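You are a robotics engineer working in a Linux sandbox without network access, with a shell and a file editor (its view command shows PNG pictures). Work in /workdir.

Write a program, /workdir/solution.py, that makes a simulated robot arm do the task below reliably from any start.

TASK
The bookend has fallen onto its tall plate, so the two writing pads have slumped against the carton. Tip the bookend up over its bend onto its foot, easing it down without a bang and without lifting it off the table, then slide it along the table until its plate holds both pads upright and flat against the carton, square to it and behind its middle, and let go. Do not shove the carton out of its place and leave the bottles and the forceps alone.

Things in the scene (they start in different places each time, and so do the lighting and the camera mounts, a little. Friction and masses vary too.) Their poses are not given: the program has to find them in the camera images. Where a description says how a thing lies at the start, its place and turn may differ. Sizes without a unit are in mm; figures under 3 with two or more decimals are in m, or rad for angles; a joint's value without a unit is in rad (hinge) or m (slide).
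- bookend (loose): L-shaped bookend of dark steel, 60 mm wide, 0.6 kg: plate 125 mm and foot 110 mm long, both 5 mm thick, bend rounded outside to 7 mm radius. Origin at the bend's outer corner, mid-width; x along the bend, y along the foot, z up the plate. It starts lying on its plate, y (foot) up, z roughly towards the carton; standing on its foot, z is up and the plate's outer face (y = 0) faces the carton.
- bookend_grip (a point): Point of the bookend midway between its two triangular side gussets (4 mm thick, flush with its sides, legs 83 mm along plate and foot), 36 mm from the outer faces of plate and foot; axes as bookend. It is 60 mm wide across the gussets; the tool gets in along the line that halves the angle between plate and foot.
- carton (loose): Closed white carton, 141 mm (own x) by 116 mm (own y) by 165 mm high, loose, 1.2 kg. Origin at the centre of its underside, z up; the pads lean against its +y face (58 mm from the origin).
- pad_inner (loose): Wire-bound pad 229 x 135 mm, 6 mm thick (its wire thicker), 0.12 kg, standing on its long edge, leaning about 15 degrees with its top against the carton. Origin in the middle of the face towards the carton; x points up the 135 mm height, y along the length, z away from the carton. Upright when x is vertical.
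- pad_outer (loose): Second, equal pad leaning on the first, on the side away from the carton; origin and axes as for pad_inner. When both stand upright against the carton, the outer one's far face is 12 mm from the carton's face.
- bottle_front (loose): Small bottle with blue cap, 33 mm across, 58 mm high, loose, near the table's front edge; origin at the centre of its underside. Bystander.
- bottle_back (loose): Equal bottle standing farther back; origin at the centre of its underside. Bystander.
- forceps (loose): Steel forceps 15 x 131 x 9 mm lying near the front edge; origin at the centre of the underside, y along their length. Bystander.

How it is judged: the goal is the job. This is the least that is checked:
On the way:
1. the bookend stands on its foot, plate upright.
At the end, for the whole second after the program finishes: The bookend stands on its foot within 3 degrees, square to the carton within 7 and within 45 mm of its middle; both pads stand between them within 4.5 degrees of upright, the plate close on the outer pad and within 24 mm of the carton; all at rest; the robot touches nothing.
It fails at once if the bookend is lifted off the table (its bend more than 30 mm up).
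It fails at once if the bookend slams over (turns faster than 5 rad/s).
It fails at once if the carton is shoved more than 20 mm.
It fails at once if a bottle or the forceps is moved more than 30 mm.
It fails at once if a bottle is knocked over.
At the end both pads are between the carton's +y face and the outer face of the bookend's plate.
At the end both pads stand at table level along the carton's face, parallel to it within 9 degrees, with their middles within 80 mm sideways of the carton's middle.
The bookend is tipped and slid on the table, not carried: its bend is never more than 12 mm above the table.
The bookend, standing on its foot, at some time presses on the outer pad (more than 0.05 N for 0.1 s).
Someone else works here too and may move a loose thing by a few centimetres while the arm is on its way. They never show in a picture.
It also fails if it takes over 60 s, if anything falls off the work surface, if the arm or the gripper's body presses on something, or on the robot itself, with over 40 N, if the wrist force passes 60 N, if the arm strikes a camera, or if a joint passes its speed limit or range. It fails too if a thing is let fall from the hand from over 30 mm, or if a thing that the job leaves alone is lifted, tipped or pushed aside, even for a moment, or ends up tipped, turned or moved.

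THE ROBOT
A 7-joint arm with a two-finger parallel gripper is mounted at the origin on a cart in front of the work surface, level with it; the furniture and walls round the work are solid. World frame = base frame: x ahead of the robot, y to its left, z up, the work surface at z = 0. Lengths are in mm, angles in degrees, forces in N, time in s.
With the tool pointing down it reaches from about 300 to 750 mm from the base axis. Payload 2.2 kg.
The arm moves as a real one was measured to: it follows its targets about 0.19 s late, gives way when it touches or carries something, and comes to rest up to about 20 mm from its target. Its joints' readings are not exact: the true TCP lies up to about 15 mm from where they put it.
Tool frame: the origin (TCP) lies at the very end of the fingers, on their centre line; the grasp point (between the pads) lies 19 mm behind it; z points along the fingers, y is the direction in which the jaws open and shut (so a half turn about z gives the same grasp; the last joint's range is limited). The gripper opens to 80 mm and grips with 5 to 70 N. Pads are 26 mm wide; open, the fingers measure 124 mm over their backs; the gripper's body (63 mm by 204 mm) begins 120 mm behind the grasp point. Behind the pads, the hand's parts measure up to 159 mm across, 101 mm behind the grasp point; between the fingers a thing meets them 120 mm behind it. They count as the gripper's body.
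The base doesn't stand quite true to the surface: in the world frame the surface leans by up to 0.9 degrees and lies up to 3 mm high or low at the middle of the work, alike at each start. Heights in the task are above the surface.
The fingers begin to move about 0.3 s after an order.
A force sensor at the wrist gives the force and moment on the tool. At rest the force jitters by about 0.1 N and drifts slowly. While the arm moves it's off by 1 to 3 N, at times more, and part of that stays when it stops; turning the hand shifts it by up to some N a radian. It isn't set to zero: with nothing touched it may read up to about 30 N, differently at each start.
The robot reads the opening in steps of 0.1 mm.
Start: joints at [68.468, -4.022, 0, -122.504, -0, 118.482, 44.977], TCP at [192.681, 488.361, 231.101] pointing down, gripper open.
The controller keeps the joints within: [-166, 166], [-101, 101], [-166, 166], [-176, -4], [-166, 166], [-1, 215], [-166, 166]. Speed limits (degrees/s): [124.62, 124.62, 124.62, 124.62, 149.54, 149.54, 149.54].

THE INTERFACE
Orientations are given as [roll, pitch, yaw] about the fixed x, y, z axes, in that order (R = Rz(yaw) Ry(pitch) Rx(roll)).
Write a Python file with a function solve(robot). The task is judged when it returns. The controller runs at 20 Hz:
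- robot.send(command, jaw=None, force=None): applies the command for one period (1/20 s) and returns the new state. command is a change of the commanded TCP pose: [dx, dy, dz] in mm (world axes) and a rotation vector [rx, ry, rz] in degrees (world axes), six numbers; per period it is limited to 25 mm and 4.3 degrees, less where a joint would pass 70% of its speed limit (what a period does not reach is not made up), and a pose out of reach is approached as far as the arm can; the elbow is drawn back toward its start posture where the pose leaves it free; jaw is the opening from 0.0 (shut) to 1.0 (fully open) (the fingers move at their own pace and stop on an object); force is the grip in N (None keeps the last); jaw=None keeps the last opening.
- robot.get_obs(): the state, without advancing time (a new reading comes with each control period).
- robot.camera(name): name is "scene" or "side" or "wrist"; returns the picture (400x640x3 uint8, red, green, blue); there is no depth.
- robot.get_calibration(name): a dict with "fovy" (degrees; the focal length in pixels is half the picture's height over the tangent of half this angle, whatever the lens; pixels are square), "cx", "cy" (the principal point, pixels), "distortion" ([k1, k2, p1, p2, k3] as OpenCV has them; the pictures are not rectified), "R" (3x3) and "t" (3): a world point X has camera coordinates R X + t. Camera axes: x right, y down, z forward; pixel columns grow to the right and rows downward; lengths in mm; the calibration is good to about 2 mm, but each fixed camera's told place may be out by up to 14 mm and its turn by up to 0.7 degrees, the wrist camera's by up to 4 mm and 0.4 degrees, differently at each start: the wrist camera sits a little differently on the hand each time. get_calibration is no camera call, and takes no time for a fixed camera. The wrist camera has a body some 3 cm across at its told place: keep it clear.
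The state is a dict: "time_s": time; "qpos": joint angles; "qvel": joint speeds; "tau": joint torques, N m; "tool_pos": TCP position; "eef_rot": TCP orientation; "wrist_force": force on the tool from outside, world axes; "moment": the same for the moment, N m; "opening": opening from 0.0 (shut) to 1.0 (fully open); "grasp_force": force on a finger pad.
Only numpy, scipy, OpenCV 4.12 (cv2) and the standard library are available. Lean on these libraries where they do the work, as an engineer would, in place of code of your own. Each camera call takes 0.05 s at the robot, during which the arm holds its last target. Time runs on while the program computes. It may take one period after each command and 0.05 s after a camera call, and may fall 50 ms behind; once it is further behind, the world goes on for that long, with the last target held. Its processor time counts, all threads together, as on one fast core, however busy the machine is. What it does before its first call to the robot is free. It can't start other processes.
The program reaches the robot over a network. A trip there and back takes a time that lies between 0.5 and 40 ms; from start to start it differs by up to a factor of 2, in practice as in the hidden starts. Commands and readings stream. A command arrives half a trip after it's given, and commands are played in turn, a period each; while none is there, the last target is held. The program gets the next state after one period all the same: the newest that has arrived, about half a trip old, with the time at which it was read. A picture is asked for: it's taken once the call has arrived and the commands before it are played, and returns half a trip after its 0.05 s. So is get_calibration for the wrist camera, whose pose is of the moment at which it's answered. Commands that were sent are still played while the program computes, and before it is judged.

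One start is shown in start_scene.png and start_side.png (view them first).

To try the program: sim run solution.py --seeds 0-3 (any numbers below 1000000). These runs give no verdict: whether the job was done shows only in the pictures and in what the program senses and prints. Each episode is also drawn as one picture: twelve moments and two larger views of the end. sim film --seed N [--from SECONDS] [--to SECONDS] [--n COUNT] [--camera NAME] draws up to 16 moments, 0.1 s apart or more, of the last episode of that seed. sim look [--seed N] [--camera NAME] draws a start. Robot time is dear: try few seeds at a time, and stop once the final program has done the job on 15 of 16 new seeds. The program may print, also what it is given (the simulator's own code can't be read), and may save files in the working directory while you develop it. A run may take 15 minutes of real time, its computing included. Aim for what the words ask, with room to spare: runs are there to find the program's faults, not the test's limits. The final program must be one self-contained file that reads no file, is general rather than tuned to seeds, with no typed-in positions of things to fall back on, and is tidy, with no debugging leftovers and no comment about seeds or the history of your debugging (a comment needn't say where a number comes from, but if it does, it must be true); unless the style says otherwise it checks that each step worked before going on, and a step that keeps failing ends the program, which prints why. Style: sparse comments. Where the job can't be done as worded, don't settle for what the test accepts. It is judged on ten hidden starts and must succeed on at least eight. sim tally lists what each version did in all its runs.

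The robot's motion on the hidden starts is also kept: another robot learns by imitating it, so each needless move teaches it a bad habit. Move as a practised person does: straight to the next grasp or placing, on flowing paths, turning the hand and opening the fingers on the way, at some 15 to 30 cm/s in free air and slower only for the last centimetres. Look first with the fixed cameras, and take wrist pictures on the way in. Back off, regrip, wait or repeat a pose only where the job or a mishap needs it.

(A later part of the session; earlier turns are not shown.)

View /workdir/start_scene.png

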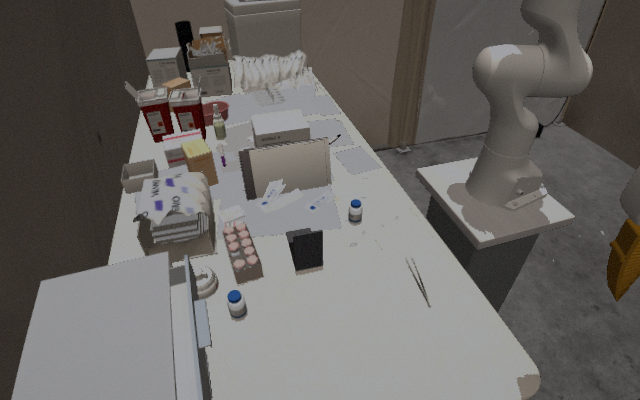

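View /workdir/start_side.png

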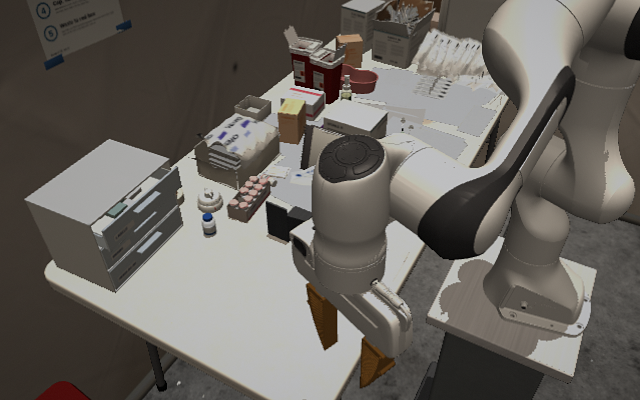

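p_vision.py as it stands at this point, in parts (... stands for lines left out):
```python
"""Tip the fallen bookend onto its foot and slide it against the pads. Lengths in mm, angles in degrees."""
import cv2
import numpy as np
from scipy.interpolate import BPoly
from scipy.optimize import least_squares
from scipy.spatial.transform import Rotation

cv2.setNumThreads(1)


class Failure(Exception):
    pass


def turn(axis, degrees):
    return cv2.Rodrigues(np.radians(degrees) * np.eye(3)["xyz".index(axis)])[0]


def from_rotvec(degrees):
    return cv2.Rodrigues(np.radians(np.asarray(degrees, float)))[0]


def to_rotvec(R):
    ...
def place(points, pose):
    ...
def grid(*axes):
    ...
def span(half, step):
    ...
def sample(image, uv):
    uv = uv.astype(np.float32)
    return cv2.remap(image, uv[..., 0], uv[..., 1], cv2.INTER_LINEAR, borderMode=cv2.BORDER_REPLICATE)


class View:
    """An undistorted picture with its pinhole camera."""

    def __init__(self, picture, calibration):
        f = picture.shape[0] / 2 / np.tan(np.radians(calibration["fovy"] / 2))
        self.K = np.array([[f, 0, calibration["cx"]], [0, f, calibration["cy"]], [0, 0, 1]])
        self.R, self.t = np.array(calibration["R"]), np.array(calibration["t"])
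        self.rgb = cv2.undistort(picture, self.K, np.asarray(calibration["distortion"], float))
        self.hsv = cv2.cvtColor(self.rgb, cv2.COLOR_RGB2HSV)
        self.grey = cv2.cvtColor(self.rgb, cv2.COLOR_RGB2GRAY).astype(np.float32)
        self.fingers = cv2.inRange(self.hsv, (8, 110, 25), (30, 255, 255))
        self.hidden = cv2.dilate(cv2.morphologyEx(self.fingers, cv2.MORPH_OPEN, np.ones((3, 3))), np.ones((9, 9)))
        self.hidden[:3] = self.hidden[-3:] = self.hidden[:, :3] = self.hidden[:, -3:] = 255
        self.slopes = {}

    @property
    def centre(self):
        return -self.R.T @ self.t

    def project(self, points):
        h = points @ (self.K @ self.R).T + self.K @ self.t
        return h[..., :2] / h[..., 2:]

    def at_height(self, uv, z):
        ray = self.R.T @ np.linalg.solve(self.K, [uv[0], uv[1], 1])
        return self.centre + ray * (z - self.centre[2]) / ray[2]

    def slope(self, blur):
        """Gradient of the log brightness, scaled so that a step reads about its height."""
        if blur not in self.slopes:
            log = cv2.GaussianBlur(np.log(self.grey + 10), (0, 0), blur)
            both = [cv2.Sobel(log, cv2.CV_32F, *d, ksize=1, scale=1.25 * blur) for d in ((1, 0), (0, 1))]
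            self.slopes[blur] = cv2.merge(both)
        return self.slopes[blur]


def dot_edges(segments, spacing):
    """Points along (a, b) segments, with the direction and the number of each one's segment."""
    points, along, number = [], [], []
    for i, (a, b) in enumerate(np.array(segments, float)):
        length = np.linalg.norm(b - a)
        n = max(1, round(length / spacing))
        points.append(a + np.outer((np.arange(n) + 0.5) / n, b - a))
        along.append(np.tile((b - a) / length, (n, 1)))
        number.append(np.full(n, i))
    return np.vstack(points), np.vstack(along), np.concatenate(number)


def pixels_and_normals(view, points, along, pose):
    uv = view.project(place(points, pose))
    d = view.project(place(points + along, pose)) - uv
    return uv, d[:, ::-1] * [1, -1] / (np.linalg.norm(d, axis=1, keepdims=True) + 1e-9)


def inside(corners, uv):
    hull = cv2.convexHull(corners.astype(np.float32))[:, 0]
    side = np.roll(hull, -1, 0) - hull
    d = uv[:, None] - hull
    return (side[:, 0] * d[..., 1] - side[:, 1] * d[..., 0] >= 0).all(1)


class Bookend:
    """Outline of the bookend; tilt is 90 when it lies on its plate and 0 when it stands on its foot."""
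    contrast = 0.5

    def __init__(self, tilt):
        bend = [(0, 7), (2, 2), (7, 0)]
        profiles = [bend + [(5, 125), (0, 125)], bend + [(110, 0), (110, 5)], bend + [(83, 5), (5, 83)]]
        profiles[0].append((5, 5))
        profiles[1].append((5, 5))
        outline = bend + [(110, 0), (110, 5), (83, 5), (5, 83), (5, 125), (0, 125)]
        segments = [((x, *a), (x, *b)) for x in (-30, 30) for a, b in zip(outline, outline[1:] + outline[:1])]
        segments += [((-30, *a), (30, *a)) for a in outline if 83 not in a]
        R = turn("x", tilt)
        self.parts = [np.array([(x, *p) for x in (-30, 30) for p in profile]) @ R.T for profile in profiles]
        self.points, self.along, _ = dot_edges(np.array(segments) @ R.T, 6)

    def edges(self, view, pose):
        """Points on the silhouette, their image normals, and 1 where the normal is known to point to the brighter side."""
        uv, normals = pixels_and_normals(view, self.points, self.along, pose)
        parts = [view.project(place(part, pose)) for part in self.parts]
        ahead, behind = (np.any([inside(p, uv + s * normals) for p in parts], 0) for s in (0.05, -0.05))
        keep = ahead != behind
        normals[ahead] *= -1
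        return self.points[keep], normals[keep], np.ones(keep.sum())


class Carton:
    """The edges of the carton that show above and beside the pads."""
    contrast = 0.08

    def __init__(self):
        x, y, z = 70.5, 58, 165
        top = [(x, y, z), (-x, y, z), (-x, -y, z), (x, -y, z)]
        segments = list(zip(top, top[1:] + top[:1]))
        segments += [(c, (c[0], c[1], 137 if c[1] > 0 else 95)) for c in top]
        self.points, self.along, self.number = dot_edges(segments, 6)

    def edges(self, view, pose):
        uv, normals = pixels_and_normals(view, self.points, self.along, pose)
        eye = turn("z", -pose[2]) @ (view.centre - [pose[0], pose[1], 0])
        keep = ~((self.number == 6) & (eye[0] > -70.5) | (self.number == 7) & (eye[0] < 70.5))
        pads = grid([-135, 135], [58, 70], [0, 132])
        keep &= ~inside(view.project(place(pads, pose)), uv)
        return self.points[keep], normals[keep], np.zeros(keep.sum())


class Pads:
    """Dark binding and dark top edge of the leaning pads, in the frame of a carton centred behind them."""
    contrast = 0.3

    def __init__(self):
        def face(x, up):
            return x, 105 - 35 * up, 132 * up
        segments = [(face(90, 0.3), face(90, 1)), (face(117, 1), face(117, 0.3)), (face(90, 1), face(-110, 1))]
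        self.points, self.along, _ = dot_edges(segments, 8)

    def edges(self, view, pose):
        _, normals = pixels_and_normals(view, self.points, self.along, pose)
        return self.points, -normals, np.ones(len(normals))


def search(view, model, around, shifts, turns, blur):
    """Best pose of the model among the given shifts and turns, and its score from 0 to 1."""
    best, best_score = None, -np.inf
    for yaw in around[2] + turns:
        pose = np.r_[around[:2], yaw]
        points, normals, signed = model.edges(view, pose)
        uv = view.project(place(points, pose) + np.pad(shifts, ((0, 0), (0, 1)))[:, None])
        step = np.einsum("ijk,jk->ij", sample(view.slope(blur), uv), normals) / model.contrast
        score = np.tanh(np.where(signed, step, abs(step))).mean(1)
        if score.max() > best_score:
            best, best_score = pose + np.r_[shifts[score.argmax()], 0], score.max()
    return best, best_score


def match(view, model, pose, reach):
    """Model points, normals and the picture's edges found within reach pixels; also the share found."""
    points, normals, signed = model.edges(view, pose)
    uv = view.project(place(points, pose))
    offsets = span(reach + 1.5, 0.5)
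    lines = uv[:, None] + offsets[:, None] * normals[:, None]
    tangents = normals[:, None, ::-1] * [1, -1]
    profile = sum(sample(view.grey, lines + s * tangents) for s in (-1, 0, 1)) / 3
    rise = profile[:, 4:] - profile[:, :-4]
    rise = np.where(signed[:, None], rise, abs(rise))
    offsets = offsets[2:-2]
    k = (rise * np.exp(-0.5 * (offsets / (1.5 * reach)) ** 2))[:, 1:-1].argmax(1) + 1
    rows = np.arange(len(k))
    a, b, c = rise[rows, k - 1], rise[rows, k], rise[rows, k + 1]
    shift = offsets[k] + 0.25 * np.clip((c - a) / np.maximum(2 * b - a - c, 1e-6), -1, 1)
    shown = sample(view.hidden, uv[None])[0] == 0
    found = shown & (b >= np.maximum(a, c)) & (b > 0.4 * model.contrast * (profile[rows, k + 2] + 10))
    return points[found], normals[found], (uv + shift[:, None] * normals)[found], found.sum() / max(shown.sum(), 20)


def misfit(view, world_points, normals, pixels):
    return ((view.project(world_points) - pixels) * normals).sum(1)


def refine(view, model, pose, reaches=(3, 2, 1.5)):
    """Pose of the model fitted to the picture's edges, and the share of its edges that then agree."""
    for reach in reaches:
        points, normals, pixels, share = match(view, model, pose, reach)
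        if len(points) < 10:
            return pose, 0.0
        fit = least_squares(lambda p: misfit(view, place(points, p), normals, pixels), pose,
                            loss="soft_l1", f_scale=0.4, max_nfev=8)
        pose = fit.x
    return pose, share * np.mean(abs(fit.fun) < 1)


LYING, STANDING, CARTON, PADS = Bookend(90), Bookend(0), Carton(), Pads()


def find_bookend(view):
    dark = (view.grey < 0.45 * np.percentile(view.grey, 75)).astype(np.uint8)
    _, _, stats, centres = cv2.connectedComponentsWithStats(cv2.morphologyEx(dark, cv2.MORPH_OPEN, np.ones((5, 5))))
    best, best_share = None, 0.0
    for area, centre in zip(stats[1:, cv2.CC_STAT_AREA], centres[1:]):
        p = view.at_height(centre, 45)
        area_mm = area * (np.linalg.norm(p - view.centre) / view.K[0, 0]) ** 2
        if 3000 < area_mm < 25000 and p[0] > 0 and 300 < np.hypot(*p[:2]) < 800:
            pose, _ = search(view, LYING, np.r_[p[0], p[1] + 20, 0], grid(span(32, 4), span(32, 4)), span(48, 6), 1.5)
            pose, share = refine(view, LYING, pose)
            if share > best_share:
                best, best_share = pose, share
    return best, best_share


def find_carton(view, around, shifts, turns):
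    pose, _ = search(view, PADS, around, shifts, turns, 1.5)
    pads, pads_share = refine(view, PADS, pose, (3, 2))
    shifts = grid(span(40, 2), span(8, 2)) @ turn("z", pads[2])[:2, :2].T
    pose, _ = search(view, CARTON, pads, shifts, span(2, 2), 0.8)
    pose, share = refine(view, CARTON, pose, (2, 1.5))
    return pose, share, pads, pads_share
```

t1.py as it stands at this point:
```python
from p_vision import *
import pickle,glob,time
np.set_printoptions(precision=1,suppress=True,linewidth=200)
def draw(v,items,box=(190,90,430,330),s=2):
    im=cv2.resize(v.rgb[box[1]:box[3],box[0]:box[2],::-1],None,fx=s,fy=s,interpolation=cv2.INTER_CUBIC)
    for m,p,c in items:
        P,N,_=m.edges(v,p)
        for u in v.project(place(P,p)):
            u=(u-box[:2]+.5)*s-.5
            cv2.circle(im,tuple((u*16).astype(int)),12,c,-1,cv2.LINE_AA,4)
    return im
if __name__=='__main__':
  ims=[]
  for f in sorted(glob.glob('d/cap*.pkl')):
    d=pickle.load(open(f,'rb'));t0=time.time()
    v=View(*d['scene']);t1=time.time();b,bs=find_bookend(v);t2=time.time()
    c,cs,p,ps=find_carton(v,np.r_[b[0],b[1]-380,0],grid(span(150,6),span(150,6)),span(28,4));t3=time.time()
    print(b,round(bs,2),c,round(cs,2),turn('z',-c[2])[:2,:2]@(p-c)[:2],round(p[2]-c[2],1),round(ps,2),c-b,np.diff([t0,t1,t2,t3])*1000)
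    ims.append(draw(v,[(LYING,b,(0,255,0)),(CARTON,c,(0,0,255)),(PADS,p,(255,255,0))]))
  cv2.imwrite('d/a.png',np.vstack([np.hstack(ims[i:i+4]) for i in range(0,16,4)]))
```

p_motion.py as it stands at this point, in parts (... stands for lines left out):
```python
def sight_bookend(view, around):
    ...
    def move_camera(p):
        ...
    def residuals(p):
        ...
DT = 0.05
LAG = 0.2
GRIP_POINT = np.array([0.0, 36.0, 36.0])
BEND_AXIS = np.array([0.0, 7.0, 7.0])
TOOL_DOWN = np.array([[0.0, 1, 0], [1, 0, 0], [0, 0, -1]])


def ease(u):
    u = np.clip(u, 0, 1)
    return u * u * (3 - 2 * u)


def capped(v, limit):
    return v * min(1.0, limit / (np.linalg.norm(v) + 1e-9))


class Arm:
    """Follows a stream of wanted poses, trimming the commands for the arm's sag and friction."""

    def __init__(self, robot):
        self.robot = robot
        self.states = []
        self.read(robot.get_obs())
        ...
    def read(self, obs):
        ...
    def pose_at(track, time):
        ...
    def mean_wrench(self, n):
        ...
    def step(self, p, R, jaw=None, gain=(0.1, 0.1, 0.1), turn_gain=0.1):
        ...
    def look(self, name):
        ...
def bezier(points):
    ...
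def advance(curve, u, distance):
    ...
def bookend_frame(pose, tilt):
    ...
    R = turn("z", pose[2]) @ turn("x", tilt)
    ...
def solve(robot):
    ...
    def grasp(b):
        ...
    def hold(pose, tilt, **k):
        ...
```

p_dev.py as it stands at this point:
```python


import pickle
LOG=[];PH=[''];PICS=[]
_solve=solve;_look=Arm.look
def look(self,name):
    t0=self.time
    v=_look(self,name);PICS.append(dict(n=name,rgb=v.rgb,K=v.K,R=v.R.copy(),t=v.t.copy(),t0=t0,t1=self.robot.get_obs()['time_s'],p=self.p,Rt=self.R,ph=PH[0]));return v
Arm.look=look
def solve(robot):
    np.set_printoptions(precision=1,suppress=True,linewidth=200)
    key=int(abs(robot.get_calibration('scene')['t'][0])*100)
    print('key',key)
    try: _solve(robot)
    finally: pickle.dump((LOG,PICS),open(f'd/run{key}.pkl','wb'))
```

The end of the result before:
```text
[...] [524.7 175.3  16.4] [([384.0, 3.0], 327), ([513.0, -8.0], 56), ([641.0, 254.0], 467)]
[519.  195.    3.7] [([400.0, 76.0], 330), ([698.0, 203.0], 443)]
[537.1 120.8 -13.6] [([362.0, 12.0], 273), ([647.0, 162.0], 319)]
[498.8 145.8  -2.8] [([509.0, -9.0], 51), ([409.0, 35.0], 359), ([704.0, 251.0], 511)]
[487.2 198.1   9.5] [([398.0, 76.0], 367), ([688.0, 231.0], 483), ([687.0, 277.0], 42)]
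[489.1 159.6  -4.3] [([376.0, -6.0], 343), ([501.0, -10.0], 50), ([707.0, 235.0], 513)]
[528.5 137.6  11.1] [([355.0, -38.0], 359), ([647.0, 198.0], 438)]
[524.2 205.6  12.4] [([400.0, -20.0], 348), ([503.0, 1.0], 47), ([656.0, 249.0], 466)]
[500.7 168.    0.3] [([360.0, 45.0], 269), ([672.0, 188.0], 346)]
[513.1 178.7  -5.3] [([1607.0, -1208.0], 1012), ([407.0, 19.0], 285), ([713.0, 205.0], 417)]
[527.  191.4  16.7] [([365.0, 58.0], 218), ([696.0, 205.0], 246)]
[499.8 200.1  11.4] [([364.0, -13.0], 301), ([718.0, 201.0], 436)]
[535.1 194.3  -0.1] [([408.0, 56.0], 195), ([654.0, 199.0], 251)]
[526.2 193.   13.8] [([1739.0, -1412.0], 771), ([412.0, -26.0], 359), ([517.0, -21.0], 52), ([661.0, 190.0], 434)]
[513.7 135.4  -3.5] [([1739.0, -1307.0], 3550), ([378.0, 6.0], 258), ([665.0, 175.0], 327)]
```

```bash
cd /workdir; python3 - <<'E'
s=open('p_vision.py').read()
s=s[:s.index('def dot_edges')]
s+='''def dot_edges(segments, spacing):
    """Points along (a, b) segments, with the direction and the number of each one's segment."""
    points, along, number = [], [], []
    for i, (a, b) in enumerate(np.array(segments, float)):
        length = np.linalg.norm(b - a)
        n = max(1, round(length / spacing))
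        points.append(a + np.outer((np.arange(n) + 0.5) / n, b - a))
        along.append(np.tile((b - a) / length, (n, 1)))
        number.append(np.full(n, i))
    return np.vstack(points), np.vstack(along), np.concatenate(number)


def inside(corners, uv):
    hull = cv2.convexHull(corners.astype(np.float32))[:, 0]
    side = np.roll(hull, -1, 0) - hull
    d = uv[:, None] - hull
    return (side[:, 0] * d[..., 1] - side[:, 1] * d[..., 0] >= 0).all(1)


class Model:
    """Edge points of a thing. edges() gives those that show, their image normals and their segments' numbers."""
    contrast = 0.3
    dark = True  # the normals point to the brighter side

    def __init__(self, segments, spacing):
        self.points, self.along, self.number = dot_edges(segments, spacing)

    def pixels(self, view, pose):
        uv = view.project(place(self.points, pose))
        d = view.project(place(self.points + self.along, pose)) - uv
        return uv, d[:, ::-1] * [-1, 1] / (np.linalg.norm(d, axis=1, keepdims=True) + 1e-9)

    def edges(self, view, pose):
        return self.points, self.pixels(view, pose)[1], self.number


class Bookend(Model):
    """The bookend's silhouette; tilt is 90 when it lies on its plate and 0 when it stands on its foot."""

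    def __init__(self, tilt):
        bend = [(0, 7), (2, 2), (7, 0)]
        plate, gusset, foot = [(5, 125), (0, 125)], [(83, 5), (5, 83)], [(110, 0), (110, 5)]
        outline = bend + foot + gusset + plate
        segments = [((x, *a), (x, *b)) for x in (-30, 30) for a, b in zip(outline, outline[1:] + outline[:1])]
        segments += [((-30, *a), (30, *a)) for a in bend + foot + plate]
        R = turn("x", tilt)
        super().__init__(np.array(segments) @ R.T, 6)
        profiles = plate + [(5, 5), (0, 7)], foot + [(5, 5), (7, 0)], gusset + bend
        self.parts = [np.array([(x, *p) for x in (-30, 30) for p in profile]) @ R.T for profile in profiles]

    def edges(self, view, pose):
        uv, normals = self.pixels(view, pose)
        parts = [view.project(place(part, pose)) for part in self.parts]
        ahead, behind = (np.any([inside(p, uv + s * normals) for p in parts], 0) for s in (0.05, -0.05))
        keep = ahead != behind
        normals[ahead] *= -1
        return self.points[keep], normals[keep], self.number[keep]


class Carton(Model):
    """The carton's edges that show above the pads."""
    contrast = 0.08
    dark = False

    def __init__(self):
        x, y, z = 70.5, CARTON_FACE, 165
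        top = [(x, y, z), (-x, y, z), (-x, -y, z), (x, -y, z)]
        super().__init__(list(zip(top, top[1:] + top[:1])) + [(c, (*c[:2], 137)) for c in top[:2]], 5)


def leaning_pads():
    """The outer pad's dark binding and dark top edge, in the frame of a carton centred behind it."""
    def face(x, up):
        return x, CARTON_FACE + 47 - 35 * up, 132 * up
    return Model([(face(86, 0.3), face(86, 1)), (face(113, 1), face(113, 0.3)), (face(86, 1), face(-110, 1))], 8)


LYING, STANDING, CARTON, PADS = Bookend(90), Bookend(0), Carton(), leaning_pads()


def search(view, model, around, shifts, turns, blur):
    """The pose among the given shifts and turns that puts most of the model's edges on the picture's."""
    best, best_score = None, -np.inf
    for yaw in around[2] + turns:
        pose = np.r_[around[:2], yaw]
        points, normals, number = model.edges(view, pose)
        uv = view.project(place(points, pose) + np.pad(shifts, ((0, 0), (0, 1)))[:, None])
        steps = np.tanh(np.einsum("ijk,jk->ij", sample(view.slope(blur), uv), normals) / model.contrast)
        score = steps.mean(1) if model.dark else abs(steps @ (number[:, None] == np.unique(number))).sum(1)
        if score.max() > best_score:
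            best, best_score = pose + np.r_[shifts[score.argmax()], 0], score.max()
    return best


def match(view, model, pose, reach):
    """Model points, normals and the picture's edges found within reach pixels of them; also the share found."""
    points, normals, number = model.edges(view, pose)
    uv = view.project(place(points, pose))
    offsets = span(reach + 1.5, 0.5)
    lines = uv[:, None] + offsets[:, None] * normals[:, None]
    tangents = normals[:, None, ::-1] * [1, -1]
    profile = sum(sample(view.grey, lines + s * tangents) for s in (-1, 0, 1)) / 3
    rise = profile[:, 4:] - profile[:, :-4]
    if not model.dark:
        rise *= np.sign(np.bincount(number, np.tanh(rise[:, len(offsets) // 2 - 2] / 5)))[number, None]
    offsets = offsets[2:-2]
    k = (rise * np.exp(-0.5 * (offsets / (1.5 * reach)) ** 2))[:, 1:-1].argmax(1) + 1
    rows = np.arange(len(k))
    a, b, c = rise[rows, k - 1], rise[rows, k], rise[rows, k + 1]
    shift = offsets[k] + 0.25 * np.clip((c - a) / np.maximum(2 * b - a - c, 1e-6), -1, 1)
    shown = sample(view.hidden, uv[None])[0] == 0
    found = shown & (b >= np.maximum(a, c)) & (b > 0.4 * model.contrast * (profile[rows, k + 2] + 10))
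    return points[found], normals[found], (uv + shift[:, None] * normals)[found], found.sum() / max(shown.sum(), 30)


def misfit(view, world_points, normals, pixels):
    return ((view.project(world_points) - pixels) * normals).sum(1)


def refine(view, model, pose, reaches):
    """The model's pose fitted to the picture's edges, and the share of its edges that then agree."""
    start = pose
    for reach in reaches:
        points, normals, pixels, share = match(view, model, pose, reach)
        if len(points) < 10:
            return start, 0.0
        fit = least_squares(lambda p: np.r_[misfit(view, place(points, p), normals, pixels), (p - start) / 30],
                            pose, loss="soft_l1", f_scale=0.4, max_nfev=8)
        pose = fit.x
    return pose, share * np.mean(abs(fit.fun) < 1.2)


def refit_bookend(view, around):
    pose = search(view, LYING, around, grid(span(44, 4), span(44, 4)), span(6, 6), 1.5)
    return refine(view, LYING, pose, (3, 2, 1.5))


def find_bookend(view):
    dark = (view.grey < 0.45 * np.percentile(view.grey, 75)).astype(np.uint8)
    best, best_share = None, 0.0
    for p in view.blobs(cv2.morphologyEx(dark, cv2.MORPH_OPEN, np.ones((5, 5))), 45, 3000, 25000):
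        pose = search(view, LYING, np.r_[p + [0, 20], 0], grid(span(32, 4), span(32, 4)), span(48, 6), 1.5)
        pose, share = refine(view, LYING, pose, (3, 2, 1.5))
        if share > best_share:
            best, best_share = pose, share
    return best, best_share


def find_carton(view, around, half_width, half_turn):
    """The faint carton is sought behind the pads, which show well."""
    shifts = grid(span(half_width, 7), span(half_width, 7))
    pads, pads_share = refine(view, PADS, search(view, PADS, around, shifts, span(half_turn, 4), 1.5), (3, 2))
    shifts = grid(span(30, 2), span(10, 2)) @ turn("z", pads[2])[:2, :2].T
    pose, share = refine(view, CARTON, search(view, CARTON, pads, shifts, span(4, 2), 0.8), (2, 1.5))
    print('   carton',pose,round(share,2),'pads',pads,round(pads_share,2))#DBG
    return pose, (share + pads_share) / 2


def find_bottles(view):
    return view.blobs(cv2.inRange(view.hsv, (100, 100, 35), (120, 255, 255)), 54, 110, 900)


def sight_bookend(view, model, pose):
    """Fit (x, y, yaw, z) of the bookend in a wrist picture, as the arm's readings place it.

    The view is left shifted and leant so that the table lies at z = 0 in it.
    """
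    p, (R, t) = np.r_[pose, 0, 0], view.told

    def move_camera(p):
        pivot, lean = np.r_[p[:2], 0], from_rotvec([p[4], p[5], 0])
        view.R, view.t = R @ lean, R @ (pivot - lean @ pivot + [0, 0, p[3]]) + t

    def residuals(p):
        move_camera(p)
        return np.r_[misfit(view, place(points, p), normals, pixels), p[3:] / [15, 0.7, 0.7]]

    for reach in (9, 4, 2):
        move_camera(p)
        points, normals, pixels, share = match(view, model, p, reach)
        if len(points) < 15:
            return pose, 0.0
        fit = least_squares(residuals, p, loss="soft_l1", f_scale=0.6, max_nfev=6)
        p = fit.x
    move_camera(p)
    print('   sight',p,round(share * np.mean(abs(fit.fun) < 1.5),2))#DBG
    return p[:4], share * np.mean(abs(fit.fun) < 1.5)
'''
s=s.replace('''cv2.setNumThreads(1)
''','''cv2.setNumThreads(1)

DT = 0.05
LAG = 0.2
CARTON_FACE = 58
PADS_THICKNESS = 12
BEND_RADIUS = 7
TOOL_DOWN = np.array([[0.0, 1, 0], [1, 0, 0], [0, 0, -1]])
''')
s=s.replace('''        self.R, self.t = np.array(calibration["R"]), np.array(calibration["t"])''','''        self.R, self.t = self.told = np.array(calibration["R"]), np.array(calibration["t"])''')
s=s.replace('''        self.fingers = cv2.inRange(self.hsv, (8, 110, 25), (30, 255, 255))
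        self.hidden = cv2.dilate(cv2.morphologyEx(self.fingers,''','''        fingers = cv2.inRange(self.hsv, (8, 110, 25), (30, 255, 255))
        self.hidden = cv2.dilate(cv2.morphologyEx(fingers,''')
a=s.index('    @property\n    def centre');b=s.index('    def project')
s=s[:a]+s[b:]
a=s.index('    def at_height');b=s.index('    def slope')
s=s[:a]+'''    def blobs(self, mask, z, least, most):
        """Places (x, y) at height z of the mask's blobs within the arm's reach that cover least to most mm^2."""
        _, _, stats, centres = cv2.connectedComponentsWithStats(mask)
        eye = -self.R.T @ self.t
        rays = np.c_[centres, np.ones(len(centres))] @ np.linalg.inv(self.K).T @ self.R
        depth = (z - eye[2]) / rays[:, 2]
        xy = (eye + rays * depth[:, None])[:, :2]
        area, radius = stats[:, cv2.CC_STAT_AREA] * (depth / self.K[0, 0]) ** 2, np.hypot(*xy.T)
        return list(xy[(depth > 0) & (least < area) & (area < most) & (250 < radius) & (radius < 850)])

'''+s[b:]
open('p_vision.py','w').write(s)
s=open('t1.py').read()
s=s.replace("c,cs,p,ps=find_carton(v,np.r_[b[0],b[1]-380,0],grid(span(150,6),span(150,6)),span(28,4))","c,cs=find_carton(v,np.r_[b[0],b[1]-400,0],175,24)")
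s=s.replace("turn('z',-c[2])[:2,:2]@(p-c)[:2],round(p[2]-c[2],1),round(ps,2),c-b","len(find_bottles(v))").replace(",(PADS,p,(255,255,0))","")
open('t1.py','w').write(s)
E
OMP_NUM_THREADS=1 python3 t1.py
cat > p_motion.py <<'E'


# ---------------------------------------------------------------- the arm

class Arm:
    """Follows a stream of wanted poses, trimming the commands for the arm's sag and friction."""

    def __init__(self, robot):
        self.robot = robot
        self.states = []
        self.read(robot.get_obs())
        self.wanted = [(self.time, self.p, self.R)]
        self.sent_p, self.sent_R = self.p, self.R
        self.error, self.trim_p, self.trim_r = np.zeros(3), np.zeros(3), np.zeros(3)
        self.wrist = robot.get_calibration("wrist")
        self.mount = self.wrist["R"] @ self.R, self.wrist["R"] @ self.p + self.wrist["t"]

    def read(self, obs):
        self.time, self.p, self.opening = obs["time_s"], np.array(obs["tool_pos"]), 80 * obs["opening"]
        self.R = Rotation.from_euler("xyz", obs["eef_rot"], degrees=True).as_matrix()
        self.states.append((self.time, self.p, self.R, np.array(obs["wrist_force"])))
        self.obs = obs#DBG

    @staticmethod
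    def pose_at(track, time):
        track = track[-12:]
        k = np.interp(time, [s[0] for s in track], range(len(track)))
        a, b, w = track[int(k)], track[min(int(k) + 1, len(track) - 1)], k % 1
        return a[1] + w * (b[1] - a[1]), from_rotvec(w * to_rotvec(b[2] @ a[2].T)) @ a[2]

    def force(self, count, skip=0):
        """Mean of count force readings, leaving out the newest skip."""
        return np.mean([s[3] for s in self.states[-count - skip:][:count]], 0)

    def step(self, p, R, jaw=None, servo=np.eye(3)):
        """One period towards the pose; the place is corrected only within the directions that servo projects on."""
        due_p, due_R = self.pose_at(self.wanted, self.time - LAG)
        self.error = servo @ (due_p - self.p)
        self.trim_p = capped(self.trim_p + 0.12 * capped(self.error, 10), 35)
        if servo.any():
            self.trim_r = capped(self.trim_r + 0.1 * capped(to_rotvec(due_R @ self.R.T), 2), 6)
        move = capped(p + self.trim_p + 0.35 * capped(self.error, 15) - self.sent_p, 22)
        swing = capped(to_rotvec(from_rotvec(self.trim_r) @ R @ self.sent_R.T), 3.5)
        self.sent_p, self.sent_R = self.sent_p + move, from_rotvec(swing) @ self.sent_R
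        self.read(self.robot.send(np.r_[move, swing], jaw=jaw, force=60))
        if self.time - self.wanted[-1][0] > 1.5 * DT:
            self.wanted.append((self.time - DT, *self.wanted[-1][1:]))
        self.wanted.append((self.time, p, R))
        LOG.append(dict(t=self.time,p=p,R=R,mp=self.p,mR=self.R,w=np.r_[self.obs['wrist_force'],self.obs['moment']],tp=self.trim_p.copy(),tr=self.trim_r.copy(),o=self.opening,ph=PH[0],q=self.obs['qpos'],qv=self.obs['qvel']))#DBG

    def look(self, name):
        picture = self.robot.camera(name)
        self.read(self.robot.get_obs())
        if name != "wrist":
            return View(picture, self.robot.get_calibration(name))
        p, R = self.pose_at(self.states, self.time - DT)
        R = self.mount[0] @ R.T
        return View(picture, dict(self.wrist, R=R, t=self.mount[1] - R @ p))


def bezier(points):
    return BPoly(np.array(points)[:, None], [0, 1])


def advance(curve, u, distance):
    """The parameter after going on by distance along the curve, and the length then left."""
    us = np.linspace(u, 1, 30)
    lengths = np.r_[0, np.cumsum(np.linalg.norm(np.diff(curve(us), axis=0), axis=1))]
    return np.interp(distance, lengths, us), max(lengths[-1] - distance, 0.0)


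def away(pose):
    """The level direction from the pose's y axis: out of the carton's face, or along the bookend's foot."""
    return turn("z", pose[2])[:, 1]


# ---------------------------------------------------------------- the job

LEVEL = np.diag([1.0, 1.0, 0.0])
STILL = np.zeros((3, 3))


class Job:
    """Bookend poses are (x, y, yaw, z) of its outer corner when it rests on the table, as the arm's readings place it."""

    def __init__(self, robot):
        self.arm = Arm(robot)

    def run(self):
        self.survey()
        for _ in range(3):
            if self.reach() and self.grip():
                break
            self.back_off()
        else:
            raise Failure("the bookend could not be gripped")
        self.tip()
        self.find_goal()
        path, slack = self.plan_slide(), 14
        for _ in range(3):
            felt = self.slide(path, slack)
            self.let_go()
            gap = self.withdraw()
            print('felt',felt,'gap',gap)#DBG
            if felt if gap is None else gap < PADS_THICKNESS + 6:
                return
            if gap is None:
                raise Failure("the carton was neither felt nor seen behind the pads")
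            self.regrip()
            self.goal = self.pose - np.r_[(gap - PADS_THICKNESS) * away(self.pose)[:2], 0, 0]
            path, slack = None, 4
        raise Failure("the pads do not close up to the carton")

    def survey(self):
        for _ in range(3):
            view = self.arm.look("scene")
            bookend, share = find_bookend(view)
            if share < 0.45:
                continue
            self.carton, share = find_carton(view, np.r_[bookend[0], bookend[1] - 400, 0], 175, 24)
            if share > 0.4:
                break
        else:
            raise Failure("the bookend and the carton were not both found")
        self.pose, self.pose_in_scene, self.bottles = np.r_[bookend, 0], bookend, find_bottles(view)
        # The hand leans towards the carton to grip, less so where the carton is near.
        room = np.linalg.norm(self.carton[:2] - bookend[:2]) - CARTON_FACE
        self.lean = np.interp(room, [230, 320], [32, 43])
        print('bookend',bookend,'lean',self.lean,self.bottles)#DBG

    def grasp_pose(self, pose):
        R = turn("z", pose[2]) @ turn("x", self.lean) @ TOOL_DOWN
        return place(np.array([0, -36, 36 + pose[3]]), pose) + 19 * R[:, 2], R

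    def sight_lying(self):
        view = self.arm.look("wrist")
        rough = search(view, LYING, self.pose, grid(span(56, 4), span(56, 4)), span(16, 8), 3.0)
        pose, share = sight_bookend(view, LYING, np.r_[rough, 0])
        if share > 0.6:
            self.pose = pose
        return share > 0.6

    def reach(self):
        """One curve from where the hand is to the grasp, steered by wrist pictures on the way in."""
        PH[0]='in'#DBG
        arm, aim = self.arm, self.pose.copy()
        _, start, start_R = arm.wanted[-1]
        left = np.linalg.norm(self.grasp_pose(aim)[0] - start)
        run_in, rise = min(190, 0.6 * left), 0.06 * left
        u, speed, seen, waited, looks = 0.0, 0.0, False, 0, [150, 95, 48]
        while left > 0:
            aim += capped(0.3 * (self.pose - aim), 4)
            p, R = self.grasp_pose(aim)
            above = p - run_in * R[:, 2]
            curve = bezier([start, (start + above) / 2 + [0, 0, rise], above, (above + p) / 2, p])
            speed = min(speed + 30, np.interp(left, [0, 40, 130, 300], [25, 70, 130, 290]))
            if left > 36 and (not seen or np.linalg.norm(self.pose - aim) + abs(arm.error @ R[:, 1]) > 6):
                speed = min(speed, max(4 * (left - 40), 0))
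                waited += left < 45
            u, left = advance(curve, u, speed * DT)
            R = from_rotvec((1 - ease(u / 0.8)) * to_rotvec(start_R @ R.T)) @ R
            arm.step(curve(u), R, jaw=0.0 if left < 4 else 1.0)
            if looks and left < looks[0]:
                looks.pop(0)
                seen = self.sight_lying()
            if left > 60:
                free = arm.force(6)
            elif waited > 30 or np.linalg.norm(arm.force(2) - free) > 8:
                return False
        return True

    def grip(self):
        PH[0]='close'#DBG
        arm = self.arm
        _, p, R = arm.wanted[-1]
        for _ in range(3):
            arm.step(p, R, jaw=0.0)
        pose, share = refit_bookend(arm.look("scene"), self.pose_in_scene)
        print('   scene bookend',pose,share)#DBG
        arm.look('side')#DBG
        self.scene_offset = self.pose[:2] - pose[:2] if share > 0.4 else None
        self.zero = arm.force(5)
        if not self.close(p, R):
            return False
        # Closing has centred the bookend between the fingers and squared it to them.
        across = turn("z", self.pose[2])[:2, 0]
        self.pose[:2] += across * (across @ (arm.p[:2] - self.pose[:2]))
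        self.pose[2] = np.degrees(np.arctan2(arm.R[1, 1], arm.R[0, 1]))
        self.pose[:2] -= 2 * BEND_RADIUS * away(self.pose)[:2]
        self.take_hold(90)
        return True

    def close(self, p, R):
        arm = self.arm
        for _ in range(30):
            before = arm.opening
            arm.step(p, R, jaw=0.0, servo=STILL)
            if arm.opening < 70 and before - arm.opening < 0.3:
                break
        return self.holding()

    def holding(self):
        return 54 < self.arm.opening < 62

    @staticmethod
    def frame(pose, tilt):
        """The point on the bend's axis and the axes of the bookend, tilted from standing at pose towards its plate."""
        return place(np.array([0, BEND_RADIUS, BEND_RADIUS + pose[3]]), pose), turn("z", pose[2]) @ turn("x", tilt)

    def take_hold(self, tilt):
        arm = self.arm
        origin, axes = self.frame(self.pose, tilt)
        self.hold = axes.T @ (arm.p - origin), axes.T @ arm.R
        self.settle()

    def settle(self):
        """Want the pose that the arm has, keeping its command."""
        arm = self.arm
        arm.wanted = [(arm.time, arm.p, arm.R)]
        arm.trim_p, arm.trim_r = arm.sent_p - arm.p, to_rotvec(arm.sent_R @ arm.R.T)

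    def guide(self, pose, tilt, servo=LEVEL):
        """One period of moving the held bookend, pressed on the table with 2 N besides its weight."""
        arm = self.arm
        load = arm.force(2) - self.zero
        if not self.holding():
            raise Failure("the bookend slipped from the fingers")
        if np.linalg.norm(load) > 25:
            raise Failure("the bookend is blocked")
        arm.trim_p[2] += np.clip(0.12 * (load[2] - 2), -1, 1)
        origin, axes = self.frame(pose, tilt)
        arm.step(origin + axes @ self.hold[0], axes @ self.hold[1], servo=servo)

    def held_pose(self):
        axes = self.arm.R @ self.hold[1].T
        corner = self.arm.p - axes @ (self.hold[0] + [0, BEND_RADIUS, BEND_RADIUS])
        return np.array([corner[0], corner[1], np.degrees(np.arctan2(axes[1, 0], axes[0, 0])), corner[2]])

    def tip(self):
        """Roll the bookend over its bend, slowing to nothing as the foot lands."""
        PH[0]='tip'#DBG
        roll = np.r_[BEND_RADIUS * np.pi / 2 * away(self.pose)[:2], 0, 0]
        for s in ease(np.linspace(0, 1, 57)[1:]):
            self.guide(self.pose + s * roll, 90 * (1 - s))
        self.pose = self.pose + roll

    def find_goal(self):
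        PH[0]='goal'#DBG
        arm = self.arm
        view = arm.look("scene")
        self.guide(self.pose, 0)
        carton, share = find_carton(view, self.carton, 56, 12)
        if share > 0.4:
            self.carton = carton
        self.bottles += find_bottles(view)
        self.guide(self.pose, 0)
        _, share = sight_bookend(arm.look("wrist"), STANDING, self.held_pose())
        print('   held',self.held_pose())#DBG
        if share < 0.4 or (arm.R @ self.hold[1].T)[2, 2] < np.cos(np.radians(4)):
            raise Failure("the bookend does not stand on its foot")
        offset = np.zeros(2) if self.scene_offset is None else self.scene_offset
        self.bottles = [b + offset for b in self.bottles]
        spot = place(np.array([0, CARTON_FACE + PADS_THICKNESS, 0]), self.carton)[:2] + offset
        self.goal = np.r_[spot, self.carton[2], self.pose[3]]
        print('   goal',self.goal,'offset',offset)#DBG

    def plan_slide(self):
        """The straightest curve of poses to just before the pads that keeps the fingers clear of the bottles."""
        start, out = self.pose, np.r_[away(self.goal)[:2], 0, 0]
        end = self.goal + RUN_IN * out
        lead = end + min(50, np.linalg.norm((end - start)[:2]) / 3) * out

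        def curve(bulge):
            aside = bulge * np.array([out[1], -out[0], 0, 0])
            return bezier([start, (2 * start + lead) / 3 + aside, np.r_[(start + 2 * lead)[:2] / 3, end[2:]] + aside, lead, end])

        def clearance(bulge):
            poses = curve(bulge)(np.linspace(0, 1, 20))
            local = [(b - p[:2]) @ turn("z", p[2])[:2, :2] for p in poses for b in self.bottles]
            outside = np.maximum(abs(np.reshape(local, (-1, 2)) - [0, 50]) - [58, 55], 0)
            return np.linalg.norm(outside, axis=1).min(initial=np.inf) - 17

        bulge = max(span(90, 15), key=lambda b: min(clearance(b), 22) - 0.02 * abs(b))
        print('   bulge',bulge,clearance(bulge),clearance(0))#DBG
        return curve(bulge)

    def slide(self, path, slack):
        """Slide along the path, then straight on until the carton is felt, at most slack past the goal."""
        PH[0]='slide'#DBG
        arm, out = self.arm, away(self.goal)
        u, speed, left = 0.0, 0.0, np.inf
        while path is not None and left > 0:
            speed = min(speed + 20, np.interp(left, [0, 100], [70, 190]))
            u, left = advance(path, u, speed * DT)
            self.pose = path(u)
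            self.guide(self.pose, 0)
        PH[0]='push'#DBG
        ahead = (self.pose - self.goal)[:2] @ out[:2]
        for _ in range(120):
            speed = min(speed + 10, np.interp(ahead, [15, RUN_IN], [18, 70]))
            ahead -= speed * DT
            self.guide(self.goal + np.r_[ahead * out[:2], 0, 0], 0)
            self.pose = self.held_pose()
            short = (self.pose - self.goal)[:2] @ out[:2]
            if short > 18:
                continue
            rise = (arm.force(2) - arm.force(8, skip=6)) @ out
            gone = (arm.states[-4][1] - arm.p) @ out
            if rise > 2 and gone < 1.2 or rise > 4:
                print('   contact at',round(short,1),rise,gone)#DBG
                return True
            if short < -slack:
                break
        return False

    def let_go(self):
        """Relax the arm before the fingers open, or it would spring against the pads."""
        PH[0]='open'#DBG
        arm = self.arm
        self.settle()
        arm.trim_p -= capped(1.2 * (self.zero - arm.force(2)), 8)
        _, p, R = arm.wanted[-1]
        for i in range(30):
            arm.trim_p += capped(0.2 * (arm.force(2) - self.zero), 1) * (arm.opening < 60)
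            arm.step(p, R, jaw=1.0 if i > 1 else None, servo=STILL)
            if arm.opening > 75:
                self.released = p, R
                return
        raise Failure("the fingers do not open")

    def glide(self, points, end_R, seconds):
        arm = self.arm
        _, start, start_R = arm.wanted[-1]
        curve, swing = bezier([start, *points]), to_rotvec(end_R @ start_R.T)
        for s in ease(np.linspace(0, 1, round(seconds / DT) + 1)[1:]):
            arm.step(curve(s), from_rotvec(s * swing) @ start_R, jaw=1.0)

    def back_off(self):
        _, p, R = self.arm.wanted[-1]
        self.glide([self.grasp_pose(self.pose)[0] - 120 * R[:, 2]], R, 1.2)
        pose, share = find_bookend(self.arm.look("scene"))
        if share > 0.45:
            self.pose, self.pose_in_scene = np.r_[pose, 0], pose

    def withdraw(self):
        """Draw the hand back and up; from there, the gap between plate and carton, or None if it does not show."""
        PH[0]='out'#DBG
        arm, (p, R) = self.arm, self.released
        self.via = p - 55 * R[:, 2]
        self.glide([self.via, p + 45 * away(self.pose) + [0, 0, 125]], from_rotvec(20 * R[:, 1]) @ R, 1.3)
        for _ in range(3):
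            arm.step(*arm.wanted[-1][1:])
        view = arm.look("wrist")
        arm.look('scene')#DBG
        print('   released',self.pose)#DBG
        pose, share = sight_bookend(view, STANDING, self.pose)
        if share < 0.3:
            raise Failure("the bookend is not seen standing where it was let go")
        out = away(pose)
        shifts = grid(span(24, 3), span(24, 1.5)) @ turn("z", pose[2])[:2, :2].T
        around = pose[:3] - np.r_[(CARTON_FACE + PADS_THICKNESS + 14) * out[:2], 0]
        carton, share = refine(view, CARTON, search(view, CARTON, around, shifts, span(4, 2), 1.5), (4, 2))
        print('   final',turn('z',-carton[2])[:2,:2]@(pose[:2]-carton[:2])-[0,58],round(pose[2]-carton[2],1),share)#DBG
        FIN.append((pose,carton,view.R,view.t))#DBG
        return (pose[:2] - carton[:2]) @ away(carton)[:2] - CARTON_FACE if share > 0.4 else None

    def regrip(self):
        p, R = self.released
        self.glide([self.via, p], R, 1.8)
        for _ in range(4):
            self.arm.step(p, R)
        self.zero = self.arm.force(3)
        if not self.close(p, R):
            raise Failure("the bookend could not be gripped again")
        self.pose = self.held_pose()
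        self.take_hold(0)


def solve(robot):
    try:
        Job(robot).run()
    except Failure as failure:
        print("Stopped:", failure)
E
python3 - <<'E'
s=open('/workdir/p_vision.py').read()
s=s.replace('''def grid(''','''def ease(u):
    u = np.clip(u, 0, 1)
    return u * u * (3 - 2 * u)


def capped(v, limit):
    return v * min(1.0, limit / (np.linalg.norm(v) + 1e-9))


def grid(''').replace("BEND_RADIUS = 7\n","BEND_RADIUS = 7\nRUN_IN = 55\n")
open('/workdir/p_vision.py','w').write(s)
s=open('/workdir/p_dev.py').read()
s=s.replace("PICS=[]","PICS=[];FIN=[]").replace("(LOG,PICS)","(LOG,PICS,FIN)")
open('/workdir/p_dev.py','w').write(s)
E
sed -i 's/^L,P=/L,P,FIN=/' show.py
```

View /workdir/d/a.png

```text
   carton [ 537.2 -119.1    9.6] 0.58 pads [ 534.6 -122.9    9.8] 0.96
[524.  191.7  -3. ] 0.8 [ 537.2 -119.1    9.6] 0.77 2 [ 13.  276.  253.7]
   carton [ 493.2 -214.2    1.6] 0.87 pads [ 492.6 -217.8    0.6] 0.83
[524.7 175.4  16.6] 0.79 [ 493.2 -214.2    1.6] 0.85 2 [ 11.4 173.9 164.1]
   carton [ 568.  -247.7   -7.4] 0.39 pads [ 554.5 -247.6   -9.5] 0.94
[519.  195.1   3.5] 0.73 [ 568.  -247.7   -7.4] 0.66 2 [  3.   78.9 185. ]
   carton [ 440.3 -231.   -10.7] 0.77 pads [ 439.8 -230.6  -11. ] 0.69
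[537.1 120.8 -13.6] 0.9 [ 440.3 -231.   -10.7] 0.73 2 [  4.  189.  203.9]
   carton [ 501.5 -181.6   -8. ] 0.69 pads [ 504.2 -184.4   -9.1] 0.8
[498.8 145.8  -2.8] 0.8 [ 501.5 -181.6   -8. ] 0.75 2 [  3.4 271.4 230.6]
   carton [ 562.1 -296.6    6.8] 0.78 pads [ 546.4 -300.9    3.8] 0.71
[487.4 198.3   9.5] 0.76 [ 562.1 -296.6    6.8] 0.74 2 [  3.6 406.6 228.7]
   carton [ 555.  -274.8   -5.1] 0.82 pads [ 560.2 -274.9   -6.5] 0.8
[489.1 159.6  -4.3] 0.9 [ 555.  -274.8   -5.1] 0.81 2 [  4.4 407.2 281. ]
   carton [ 497.7 -223.4   -8.8] 0.61 pads [ 501.4 -225.2  -10.4] 0.85
[528.6 137.7  11. ] 0.83 [ 497.7 -223.4   -8.8] 0.73 2 [  5.   78.9 184.9]
   carton [ 562.1 -250.3  -12. ] 0.76 pads [ 555.3 -256.1  -12.6] 0.9
[523.9 205.2  13.2] 0.69 [ 562.1 -250.3  -12. ] 0.83 2 [  4.2 267.  216. ]
   carton [ 493.9 -196.5   -6.4] 0.65 pads [ 495.2 -201.4   -7.3] 0.88
[500.7 168.    0.3] 0.84 [ 493.9 -196.5   -6.4] 0.77 2 [  7.2 221.9 218.5]
   carton [ 537.3 -279.2   -8.7] 0.87 pads [ 542.6 -277.8   -9.4] 0.92
[513.1 178.7  -5.3] 0.93 [ 537.3 -279.2   -8.7] 0.89 2 [  3.1 161.2 134.1]
   carton [ 526.9 -236.7   -8.2] 0.68 pads [ 519.3 -236.2  -10.5] 0.94
[526.9 191.3  17. ] 0.84 [ 526.9 -236.7   -8.2] 0.81 2 [  3.1 182.6 223.8]
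   carton [ 523.3 -184.4   -3. ] 0.82 pads [ 525.8 -184.5   -4.2] 0.71
[499.8 200.2  11.4] 0.88 [ 523.3 -184.4   -3. ] 0.77 2 [  5.2 246.3 202.6]
   carton [ 515.3 -189.2    7.7] 0.69 pads [ 512.3 -193.3    7.8] 0.7
[535.1 194.3  -0.1] 0.76 [ 515.3 -189.2    7.7] 0.7 2 [  4.7 151.5 213.9]
   carton [ 559.4 -272.6   -4.3] 0.87 pads [ 547.3 -270.3   -5.3] 0.96
[526.2 193.1  13.7] 0.85 [ 559.4 -272.6   -4.3] 0.91 2 [  5.1 247.  145.6]
   carton [ 515.3 -234.5    6.1] 0.82 pads [ 517.7 -234.6    3.4] 0.63
[513.6 135.4  -3.5] 0.84 [ 515.3 -234.5    6.1] 0.72 2 [  3.2 179.2 202.5]
```

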